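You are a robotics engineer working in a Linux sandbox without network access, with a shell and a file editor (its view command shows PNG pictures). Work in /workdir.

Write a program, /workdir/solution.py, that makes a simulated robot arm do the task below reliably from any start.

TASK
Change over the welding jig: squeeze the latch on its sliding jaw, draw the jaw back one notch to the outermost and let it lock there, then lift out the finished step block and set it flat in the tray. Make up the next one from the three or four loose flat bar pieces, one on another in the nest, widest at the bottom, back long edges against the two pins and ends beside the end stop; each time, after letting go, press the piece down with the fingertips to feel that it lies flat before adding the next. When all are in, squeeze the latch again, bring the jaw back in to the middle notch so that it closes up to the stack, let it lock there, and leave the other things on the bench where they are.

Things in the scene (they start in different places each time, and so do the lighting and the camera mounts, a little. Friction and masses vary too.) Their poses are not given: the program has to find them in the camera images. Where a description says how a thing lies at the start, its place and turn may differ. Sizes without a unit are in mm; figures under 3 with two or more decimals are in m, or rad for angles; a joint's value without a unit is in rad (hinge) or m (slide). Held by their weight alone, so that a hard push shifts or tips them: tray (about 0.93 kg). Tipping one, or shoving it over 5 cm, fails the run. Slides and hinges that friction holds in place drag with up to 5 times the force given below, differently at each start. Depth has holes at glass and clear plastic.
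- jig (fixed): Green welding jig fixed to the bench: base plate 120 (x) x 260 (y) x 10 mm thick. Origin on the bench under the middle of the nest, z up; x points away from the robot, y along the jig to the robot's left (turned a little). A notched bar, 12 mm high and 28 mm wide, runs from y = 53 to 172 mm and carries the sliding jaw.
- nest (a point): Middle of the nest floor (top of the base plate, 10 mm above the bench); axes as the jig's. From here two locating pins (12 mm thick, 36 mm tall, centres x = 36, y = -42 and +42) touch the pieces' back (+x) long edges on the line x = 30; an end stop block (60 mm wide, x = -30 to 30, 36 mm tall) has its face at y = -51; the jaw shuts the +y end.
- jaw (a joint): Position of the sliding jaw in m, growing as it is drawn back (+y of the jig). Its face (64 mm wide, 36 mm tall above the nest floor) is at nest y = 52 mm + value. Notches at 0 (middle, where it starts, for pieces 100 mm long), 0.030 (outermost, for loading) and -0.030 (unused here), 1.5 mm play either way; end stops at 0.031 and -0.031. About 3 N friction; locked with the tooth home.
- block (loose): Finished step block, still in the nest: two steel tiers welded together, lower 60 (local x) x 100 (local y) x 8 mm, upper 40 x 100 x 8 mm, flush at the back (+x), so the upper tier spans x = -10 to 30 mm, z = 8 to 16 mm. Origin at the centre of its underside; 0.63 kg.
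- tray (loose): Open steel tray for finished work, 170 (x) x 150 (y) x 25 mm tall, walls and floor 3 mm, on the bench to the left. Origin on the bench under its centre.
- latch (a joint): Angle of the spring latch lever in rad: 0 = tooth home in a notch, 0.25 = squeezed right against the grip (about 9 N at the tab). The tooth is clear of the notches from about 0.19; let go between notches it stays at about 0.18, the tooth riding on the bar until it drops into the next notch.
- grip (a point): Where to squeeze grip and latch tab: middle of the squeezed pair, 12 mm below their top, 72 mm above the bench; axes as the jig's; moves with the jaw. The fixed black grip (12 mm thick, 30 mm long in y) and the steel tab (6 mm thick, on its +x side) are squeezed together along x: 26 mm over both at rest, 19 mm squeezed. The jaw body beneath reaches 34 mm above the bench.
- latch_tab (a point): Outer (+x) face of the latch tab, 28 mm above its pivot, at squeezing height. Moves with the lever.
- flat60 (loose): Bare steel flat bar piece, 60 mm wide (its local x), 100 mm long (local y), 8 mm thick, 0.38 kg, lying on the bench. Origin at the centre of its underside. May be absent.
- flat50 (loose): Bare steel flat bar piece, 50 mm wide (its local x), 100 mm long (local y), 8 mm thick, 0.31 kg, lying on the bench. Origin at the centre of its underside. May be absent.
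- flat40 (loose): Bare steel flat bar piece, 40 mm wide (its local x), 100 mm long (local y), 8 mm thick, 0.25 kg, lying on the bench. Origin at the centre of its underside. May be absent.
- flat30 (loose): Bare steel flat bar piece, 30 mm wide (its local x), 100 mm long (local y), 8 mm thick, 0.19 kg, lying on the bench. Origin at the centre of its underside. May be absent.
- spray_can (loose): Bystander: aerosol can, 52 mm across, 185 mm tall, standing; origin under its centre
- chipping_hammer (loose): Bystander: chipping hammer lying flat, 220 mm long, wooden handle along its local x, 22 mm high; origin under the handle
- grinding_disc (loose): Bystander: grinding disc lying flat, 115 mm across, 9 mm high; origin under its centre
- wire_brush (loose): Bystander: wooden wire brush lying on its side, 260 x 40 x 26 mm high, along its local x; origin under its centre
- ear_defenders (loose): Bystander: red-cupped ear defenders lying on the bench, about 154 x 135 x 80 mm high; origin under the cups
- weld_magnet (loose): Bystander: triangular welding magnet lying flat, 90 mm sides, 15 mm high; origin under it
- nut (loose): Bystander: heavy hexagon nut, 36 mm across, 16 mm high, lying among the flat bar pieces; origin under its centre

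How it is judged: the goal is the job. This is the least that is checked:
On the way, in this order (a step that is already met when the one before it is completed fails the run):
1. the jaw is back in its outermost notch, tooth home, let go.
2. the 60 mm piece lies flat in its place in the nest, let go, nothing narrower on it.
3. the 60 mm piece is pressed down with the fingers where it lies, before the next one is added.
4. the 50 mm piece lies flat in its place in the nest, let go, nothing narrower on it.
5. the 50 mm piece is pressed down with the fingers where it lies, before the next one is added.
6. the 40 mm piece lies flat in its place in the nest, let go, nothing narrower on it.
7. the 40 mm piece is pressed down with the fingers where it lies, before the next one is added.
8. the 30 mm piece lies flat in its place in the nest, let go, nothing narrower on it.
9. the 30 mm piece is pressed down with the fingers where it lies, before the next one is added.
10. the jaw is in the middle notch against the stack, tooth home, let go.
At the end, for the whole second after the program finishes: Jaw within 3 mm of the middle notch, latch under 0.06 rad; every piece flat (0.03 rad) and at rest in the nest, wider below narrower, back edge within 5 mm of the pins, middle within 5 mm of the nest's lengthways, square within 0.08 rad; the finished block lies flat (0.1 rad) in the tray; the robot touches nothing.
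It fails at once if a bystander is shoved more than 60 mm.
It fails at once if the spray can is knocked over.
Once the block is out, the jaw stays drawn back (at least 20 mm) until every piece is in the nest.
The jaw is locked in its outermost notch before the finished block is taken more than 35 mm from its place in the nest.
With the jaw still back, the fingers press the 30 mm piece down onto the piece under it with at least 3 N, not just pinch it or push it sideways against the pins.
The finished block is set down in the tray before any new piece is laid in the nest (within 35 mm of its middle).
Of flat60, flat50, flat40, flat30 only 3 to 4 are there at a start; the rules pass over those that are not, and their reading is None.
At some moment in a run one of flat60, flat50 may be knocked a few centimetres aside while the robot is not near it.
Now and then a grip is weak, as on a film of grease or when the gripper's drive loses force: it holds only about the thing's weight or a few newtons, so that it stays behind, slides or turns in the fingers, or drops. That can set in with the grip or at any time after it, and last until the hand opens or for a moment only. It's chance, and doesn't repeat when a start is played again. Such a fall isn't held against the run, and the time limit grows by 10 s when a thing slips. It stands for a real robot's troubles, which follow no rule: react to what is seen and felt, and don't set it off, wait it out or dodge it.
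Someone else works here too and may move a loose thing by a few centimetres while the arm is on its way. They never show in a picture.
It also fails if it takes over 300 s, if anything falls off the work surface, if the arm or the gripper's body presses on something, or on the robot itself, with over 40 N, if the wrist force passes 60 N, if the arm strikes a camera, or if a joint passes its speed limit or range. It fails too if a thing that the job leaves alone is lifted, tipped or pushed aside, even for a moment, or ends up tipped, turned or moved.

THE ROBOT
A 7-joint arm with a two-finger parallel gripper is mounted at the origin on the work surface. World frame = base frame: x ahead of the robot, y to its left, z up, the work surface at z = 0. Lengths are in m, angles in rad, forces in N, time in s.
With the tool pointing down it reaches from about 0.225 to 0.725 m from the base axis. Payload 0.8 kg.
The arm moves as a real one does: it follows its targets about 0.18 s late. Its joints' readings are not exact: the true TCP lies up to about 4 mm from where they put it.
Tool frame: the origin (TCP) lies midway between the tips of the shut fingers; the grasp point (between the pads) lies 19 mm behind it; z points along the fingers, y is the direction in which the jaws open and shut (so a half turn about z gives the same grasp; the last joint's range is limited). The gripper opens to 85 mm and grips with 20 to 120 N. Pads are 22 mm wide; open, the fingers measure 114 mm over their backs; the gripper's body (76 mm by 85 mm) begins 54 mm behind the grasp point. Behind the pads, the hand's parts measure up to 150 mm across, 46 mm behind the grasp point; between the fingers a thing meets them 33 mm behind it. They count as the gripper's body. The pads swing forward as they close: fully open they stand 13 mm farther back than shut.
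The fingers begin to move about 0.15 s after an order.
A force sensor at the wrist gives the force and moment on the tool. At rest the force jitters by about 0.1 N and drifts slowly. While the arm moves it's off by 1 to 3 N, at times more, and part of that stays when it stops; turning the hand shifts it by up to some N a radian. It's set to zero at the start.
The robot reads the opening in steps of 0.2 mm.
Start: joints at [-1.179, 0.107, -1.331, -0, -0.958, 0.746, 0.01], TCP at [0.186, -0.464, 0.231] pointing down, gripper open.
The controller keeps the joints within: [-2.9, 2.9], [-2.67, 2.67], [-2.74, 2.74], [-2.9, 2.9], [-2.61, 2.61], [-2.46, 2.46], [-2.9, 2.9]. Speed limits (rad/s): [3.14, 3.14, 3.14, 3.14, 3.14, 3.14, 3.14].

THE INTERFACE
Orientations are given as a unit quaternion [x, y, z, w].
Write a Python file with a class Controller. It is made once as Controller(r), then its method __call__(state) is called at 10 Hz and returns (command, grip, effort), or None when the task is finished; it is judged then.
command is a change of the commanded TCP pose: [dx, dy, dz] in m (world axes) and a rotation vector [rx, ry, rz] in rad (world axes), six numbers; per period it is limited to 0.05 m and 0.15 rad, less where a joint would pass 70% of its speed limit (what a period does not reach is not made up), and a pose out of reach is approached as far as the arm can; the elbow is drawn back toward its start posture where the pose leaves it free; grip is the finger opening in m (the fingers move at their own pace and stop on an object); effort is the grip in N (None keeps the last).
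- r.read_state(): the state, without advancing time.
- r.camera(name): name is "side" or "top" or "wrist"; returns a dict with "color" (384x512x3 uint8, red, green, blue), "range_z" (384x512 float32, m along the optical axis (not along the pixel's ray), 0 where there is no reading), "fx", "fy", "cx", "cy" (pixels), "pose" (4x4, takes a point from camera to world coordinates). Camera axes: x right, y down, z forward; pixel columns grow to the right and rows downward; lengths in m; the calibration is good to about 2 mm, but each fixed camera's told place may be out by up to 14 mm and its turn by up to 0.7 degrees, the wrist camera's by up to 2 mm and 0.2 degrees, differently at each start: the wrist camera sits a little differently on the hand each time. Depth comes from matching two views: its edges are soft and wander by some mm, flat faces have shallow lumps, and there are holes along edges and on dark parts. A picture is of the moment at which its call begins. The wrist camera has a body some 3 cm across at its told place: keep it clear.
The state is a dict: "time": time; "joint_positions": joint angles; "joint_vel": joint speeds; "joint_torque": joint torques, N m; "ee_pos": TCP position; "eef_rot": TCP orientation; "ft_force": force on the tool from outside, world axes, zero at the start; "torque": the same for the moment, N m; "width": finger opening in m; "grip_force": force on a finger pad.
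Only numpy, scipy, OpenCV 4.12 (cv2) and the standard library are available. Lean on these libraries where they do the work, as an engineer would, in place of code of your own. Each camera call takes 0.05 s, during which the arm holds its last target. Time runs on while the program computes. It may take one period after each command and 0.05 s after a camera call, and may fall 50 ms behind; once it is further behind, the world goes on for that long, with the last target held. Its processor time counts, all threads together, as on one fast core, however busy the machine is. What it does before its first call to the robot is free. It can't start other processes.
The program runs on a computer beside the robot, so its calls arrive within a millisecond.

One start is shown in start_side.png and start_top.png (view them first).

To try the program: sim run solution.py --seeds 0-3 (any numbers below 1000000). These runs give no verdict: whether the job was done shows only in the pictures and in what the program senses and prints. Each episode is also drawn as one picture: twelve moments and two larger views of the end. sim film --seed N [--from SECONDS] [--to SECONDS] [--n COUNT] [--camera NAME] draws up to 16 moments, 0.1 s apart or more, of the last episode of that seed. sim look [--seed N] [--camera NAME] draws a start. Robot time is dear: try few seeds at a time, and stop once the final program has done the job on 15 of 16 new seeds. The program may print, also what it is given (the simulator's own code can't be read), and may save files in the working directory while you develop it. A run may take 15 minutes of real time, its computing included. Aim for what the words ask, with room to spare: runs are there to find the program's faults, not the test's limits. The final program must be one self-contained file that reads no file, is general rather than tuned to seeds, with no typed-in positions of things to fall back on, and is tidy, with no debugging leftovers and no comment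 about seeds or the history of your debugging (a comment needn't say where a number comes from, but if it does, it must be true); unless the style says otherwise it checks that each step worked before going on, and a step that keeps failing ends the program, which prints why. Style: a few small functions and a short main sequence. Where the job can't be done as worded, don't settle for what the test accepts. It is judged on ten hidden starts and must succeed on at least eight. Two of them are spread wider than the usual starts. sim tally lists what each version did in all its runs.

View /workdir/start_side.png

View /workdir/start_top.png

```bash
cd /workdir; ls -la; sim --help; sim run --help; sim film --help; sim look --help; nproc; python3 -c "import cv2,scipy,numpy;print(cv2.__version__,scipy.__version__,numpy.__version__)"
```

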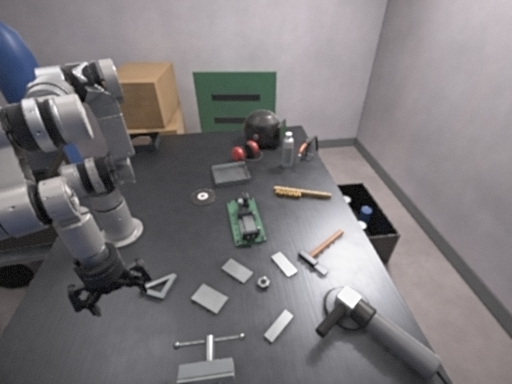

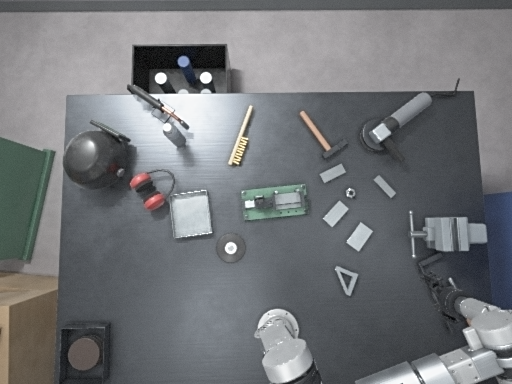

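```text
total 528
drwxr-xr-x  3 agent agent   4096 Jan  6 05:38 .
drwxr-xr-x 23 root  root    4096 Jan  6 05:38 ..
drwxr-xr-x  2 agent agent   4096 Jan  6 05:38 pics
-rw-r--r--  1 agent agent 256184 Jan  1  1970 start_side.png
-rw-r--r--  1 agent agent 266988 Jan  1  1970 start_top.png
usage: sim [-h] {run,look,film,tally} ...

positional arguments:
  {run,look,film,tally}

options:
  -h, --help            show this help message and exit
usage: sim run [-h] [--seeds SEEDS] [--film] program

positional arguments:
  program

options:
  -h, --help     show this help message and exit
  --seeds SEEDS
  --film
usage: sim film [-h] [--seed SEED] [--from START] [--to STOP] [--n N]
                [--camera CAMERA]

options:
  -h, --help       show this help message and exit
  --seed SEED
  --from START
  --to STOP
  --n N
  --camera CAMERA
usage: sim look [-h] [--seed SEED] [--camera CAMERA]

options:
  -h, --help       show this help message and exit
  --seed SEED
  --camera CAMERA
4
4.12.0 1.16.1 2.3.5
```

```bash
cd /workdir; mkdir -p d; cat > probe.py <<'E'
import numpy as np, pickle
from scipy.spatial.transform import Rotation as R
class Controller:
    def __init__(s,r):
        s.r=r; s.g=s.main(); s.out={}
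    def __call__(s,st):
        s.st=st
        return next(s.g,None)
    def go(s,p,rot,n=8):
        p=np.array(p)
        while True:
            d=p-s.p; w=(rot*s.R.inv()).as_rotvec()
            k=max(np.linalg.norm(d)/.02,np.linalg.norm(w)/.08,1)
            s.p=s.p+d/k; s.R=R.from_rotvec(w/k)*s.R
            yield np.r_[d/k,w/k],.085,40
            if k==1: break
        for i in range(n): yield np.zeros(6),.085,40
        print(s.st, p)
    def main(s):
        print(s.st)
        s.p=np.array(s.st['ee_pos']); s.R=R.from_quat(s.st['eef_rot']); print(s.R.as_matrix())
        for c in ['top','side','wrist']:
            s.out[c]=s.r.camera(c); print(c,{k:v for k,v in s.out[c].items() if k not in('color','range_z')})
        R0=s.R
        for i,(p,yaw) in enumerate([([.35,-.28,.28],0),([.42,-.22,.2],1.2),([.42,.0,.2],1.2),([.42,.25,.25],1.2)]):
            yield from s.go(p,R.from_euler('z',yaw)*R0)
            s.out['w%d'%i]=s.r.camera('wrist'); s.out['w%d'%i]['st']=s.st
        pickle.dump(s.out,open('d/probe.pkl','wb'))
E
sim run probe.py --seeds 0; for i in 1 2 3 4 5; do sim look --seed $i --camera top; done; ls pics
```

```text
seed 0: ran (10.15 s)
  peaks (forces smoothed over 0.04 s; joint_speed as a share of its limit): {'wrist_N': 1.44, 'joint_speed': 0.22}
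  printed:
    {'time': 0.0, 'joint_positions': array([-1.17898109e+00,  1.06806584e-01, -1.34253987e+00,  1.32652435e-03,
           -9.61010862e-01,  7.46167966e-01,  1.01305591e-02]), 'joint_vel': array([ 0.00081441, -0.00151193,  0.0004501 ,  0.00128159,  0.00087843,
            0.00120137,  0.00037221]), 'joint_torque': array([ -0.04326233, -28.39344751,  21.57589763,  -0.80034964,
             1.76270273,   0.0765967 ,   0.0416973 ]), 'ee_pos': array([ 0.18470714, -0.45885293,  0.22542947]), 'eef_rot': array([ 0.82842187, -0.56005449, -0.00586417, -0.00466787]), 'ft_force': array([0., 0., 0.]), 'torque': array([-0.00276809, -0.0017905 , -0.00416364]), 'grip_force': 0.0, 'width': 0.085306}
    [[ 0.37260917 -0.92797752 -0.00448749]
     [-0.92786802 -0.37263437  0.01430244]
     [-0.01494453 -0.00116542 -0.99988765]]
    top {'fx': 305.9593398013408, 'fy': 305.9593398013408, 'cx': 257.54485300758546, 'cy': 190.49046910554569, 'pose': array([[-0.01303459, -0.99625857,  0.08543401,  0.44004035],
           [-0.99991402,  0.01286444, -0.00254178,  0.06890185],
           [ 0.00143321, -0.0854598 , -0.99634059,  1.21119514],
           [ 0.        ,  0.        ,  0.        ,  1.        ]])}
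    side {'fx': 276.78606535601364, 'fy': 276.78606535601364, 'cx': 254.94402173341862, 'cy': 191.05306293909473, 'pose': array([[ 0.99653156, -0.04962044,  0.06680311,  0.45578548],
           [-0.08320555, -0.60664723,  0.79060481, -0.83145585],
           [ 0.00129576, -0.79342104, -0.60867181,  0.76188372],
           [ 0.        ,  0.        ,  0.        ,  1.        ]])}
    wrist {'fx': 337.9148951368479, 'fy': 337.9148951368479, 'cx': 253.96985268452175, 'cy': 188.31894395154026, 'pose': array([[-0.92765272, -0.35268484, -0.12277553,  0.23025148],
           [-0.3734424 ,  0.87511715,  0.30775112, -0.53070163],
           [-0.00109619,  0.33133575, -0.94351228,  0.36575498],
           [ 0.        ,  0.        ,  0.        ,  1.        ]])}
    {'time': 2.25, 'joint_positions': array([-6.70608374e-01, -3.13154305e-02, -1.34078009e+00,  4.91178041e-05,
           -1.03961122e+00,  7.93019912e-01,  5.18794643e-01]), 'joint_vel': array([ 0.00176478, -0.00014179,  0.00043684,  0.00067621,  0.00075609,
            0.0003699 ,  0.00018447]), 'joint_torque': array([  1.34055658, -17.35211532,  24.06006718,  -1.50307501,
             1.69831502,   0.35853909,   0.03025852]), 'ee_pos': array([ 0.35136003, -0.28513516,  0.2857478 ]), 'eef_rot': array([ 8.28319301e-01, -5.60256255e-01, -2.49045147e-04, -4.27325893e-05]), 'ft_force': array([-0.09596617,  0.16696991, -0.25240281]), 'torque': array([0.00958115, 0.01753333, 0.00675534]), 'grip_force': 0.0, 'width': 0.08508500000000001} [ 0.35 -0.28  0.28]
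    {'time': 4.6, 'joint_positions': array([-4.80049239e-01,  4.53247372e-02, -1.44741307e+00, -2.46597332e-04,
           -9.70219093e-01,  6.78727401e-01, -4.90840050e-01]), 'joint_vel': array([ 3.27833756e-04,  9.81825574e-05, -1.11547880e-03,  4.21811750e-04,
            5.69186680e-04, -7.15237895e-04, -7.28911123e-04]), 'joint_torque': array([  1.33081123, -21.03312222,  18.83133983,  -1.03295   ,
             2.41137967,  -0.46199628,  -0.07342028]), 'ee_pos': array([ 0.42151142, -0.22527698,  0.20590237]), 'eef_rot': array([ 9.99985488e-01,  5.38575895e-03, -9.78878836e-05,  8.73385644e-05]), 'ft_force': array([-4.06983119, -1.72824444, -0.05365371]), 'torque': array([-0.05818622,  0.14474832,  0.03569367]), 'grip_force': 0.0, 'width': 0.08508500000000001} [ 0.42 -0.22  0.2 ]
    {'time': 6.65, 'joint_positions': array([-4.89283320e-04, -1.25699672e-01, -1.60313512e+00, -9.56854876e-05,
           -1.03714623e+00,  6.26108146e-01, -1.12062761e-02]), 'joint_vel': array([ 3.32178870e-03,  3.39425285e-04,  4.42973152e-04,  3.43328704e-05,
            1.22302584e-03,  6.93492995e-04, -4.95556965e-04]), 'joint_torque': array([ 1.35106039e+00, -1.56586760e+01,  1.85073205e+01, -8.48346519e-01,
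            1.04277558e+00, -2.72273614e-01, -2.03747443e-03]), 'ee_pos': array([ 0.42170718, -0.00529581,  0.20617668]), 'eef_rot': array([9.99985564e-01, 5.35403160e-03, 4.51126803e-04, 5.02753337e-05]), 'ft_force': array([-4.08596865, -1.86016453, -0.20016649]), 'torque': array([-0.05496294,  0.14623134,  0.04790509]), 'grip_force': 0.0, 'width': 0.08508500000000001} [0.42 0.   0.2 ]
    {'time': 8.8, 'joint_positions': array([ 5.36187901e-01,  6.82074740e-02, -1.31432946e+00, -1.06855849e-04,
           -9.83819686e-01,  7.75428483e-01,  5.25585303e-01]), 'joint_vel': array([ 2.51247389e-03, -5.20999534e-04, -1.40500188e-04, -4.34087158e-04,
            1.52085685e-03, -9.64178750e-05,  5.63144623e-04]), 'joint_torque': array([  1.34305495, -20.85624724,  24.41194948,  -0.57760044,
             2.60542894,   0.39918121,   0.13336961]), 'ee_pos': array([0.42159095, 0.2446097 , 0.25582669]), 'eef_rot': array([ 9.99985995e-01,  5.29127061e-03, -5.64100413e-05,  9.39786233e-05]), 'ft_force': array([-4.0697835 , -1.87862684, -0.12519993]), 'torque': array([-0.07047849,  0.13524212,  0.03533932]), 'grip_force': 0.0, 'width': 0.08508500000000001} [0.42 0.25 0.25]
seed 0 drawn, picture: /workdir/pics/film_1_0.png
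1 run
picture: /workdir/pics/look_1.png
picture: /workdir/pics/look_2.png
picture: /workdir/pics/look_3.png
picture: /workdir/pics/look_4.png
picture: /workdir/pics/look_5.png
film_1_0.png
look_1.png
look_2.png
look_3.png
look_4.png
look_5.png
```

```bash
cd /workdir; cat > v.py <<'E'
import pickle,cv2,numpy as np
from scipy.spatial.transform import Rotation as R
o=pickle.load(open('d/probe.pkl','rb'))
def cloud(c):
    v,u=np.mgrid[:384,:512]; z=c['range_z']
    P=np.stack([(u-c['cx'])/c['fx']*z,(v-c['cy'])/c['fy']*z,z],-1)
    return P@c['pose'][:3,:3].T+c['pose'][:3,3]
rows=[]
for k in ['top','w0','w1','w2','w3']:
    c=o[k];P=cloud(c)
    h=cv2.applyColorMap(np.clip((P[...,2]+.01)/.06*255,0,255).astype('u1'),cv2.COLORMAP_TURBO); h[c['range_z']==0]=0
    im=np.hstack([c['color'][...,::-1],h]); cv2.imwrite(f'd/{k}.png',cv2.resize(im,None,fx=2,fy=2,interpolation=cv2.INTER_CUBIC))
    if 'st' in c:
        T=np.eye(4);T[:3,:3]=R.from_quat(c['st']['eef_rot']).as_matrix();T[:3,3]=c['st']['ee_pos'];print(np.round(np.linalg.inv(T)@c['pose'],4))
ims=[cv2.imread(f'pics/look_{i}.png') for i in range(1,5)];print(ims[0].shape)
cv2.imwrite('d/looks.png',np.vstack([np.hstack(ims[:2]),np.hstack(ims[2:])]))
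E
python3 v.py
```

View /workdir/d/top.png

View /workdir/d/w1.png

View /workdir/d/w2.png

View /workdir/d/w3.png

View /workdir/d/looks.png

```text
[[ 8.000e-04 -9.484e-01 -3.172e-01  8.160e-02]
 [ 1.000e+00  7.000e-04  4.000e-04 -1.560e-02]
 [-1.000e-04 -3.172e-01  9.484e-01 -1.415e-01]
 [ 0.000e+00  0.000e+00  0.000e+00  1.000e+00]]
[[ 8.000e-04 -9.483e-01 -3.173e-01  8.150e-02]
 [ 1.000e+00  7.000e-04  4.000e-04 -1.560e-02]
 [-1.000e-04 -3.173e-01  9.483e-01 -1.415e-01]
 [ 0.000e+00  0.000e+00  0.000e+00  1.000e+00]]
[[ 7.000e-04 -9.483e-01 -3.172e-01  8.150e-02]
 [ 1.000e+00  7.000e-04  3.000e-04 -1.560e-02]
 [-1.000e-04 -3.172e-01  9.483e-01 -1.415e-01]
 [ 0.000e+00  0.000e+00  0.000e+00  1.000e+00]]
[[ 8.000e-04 -9.483e-01 -3.172e-01  8.150e-02]
 [ 1.000e+00  7.000e-04  4.000e-04 -1.560e-02]
 [-1.000e-04 -3.173e-01  9.483e-01 -1.415e-01]
 [ 0.000e+00  0.000e+00  0.000e+00  1.000e+00]]
(384, 512, 3)
```

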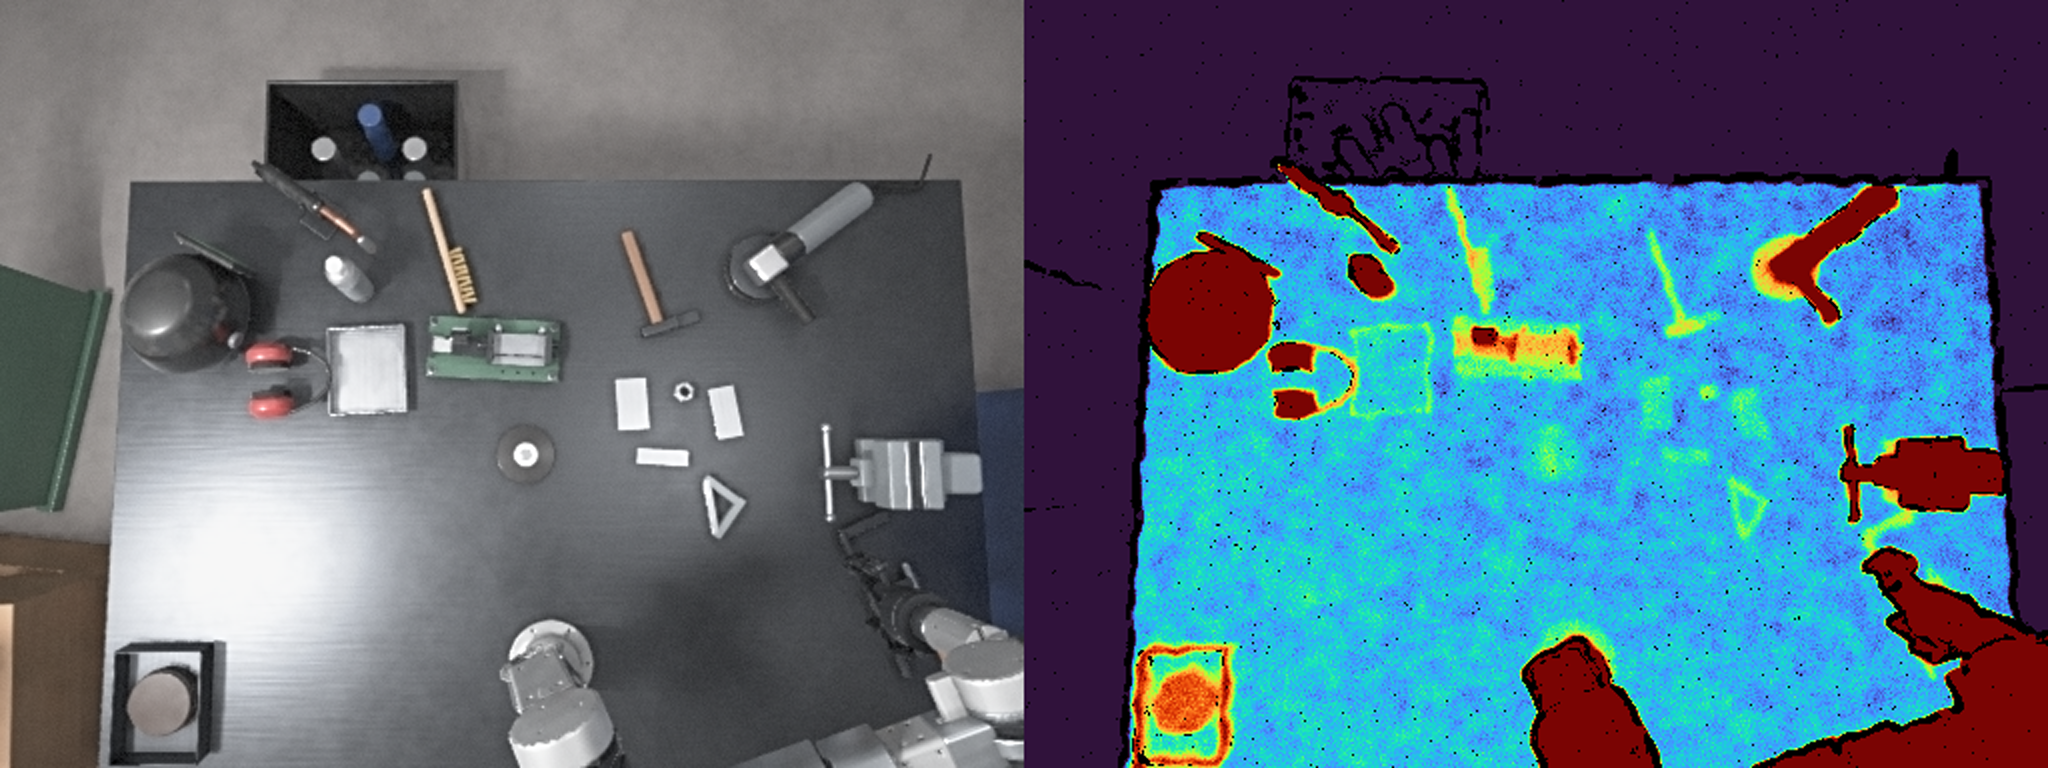

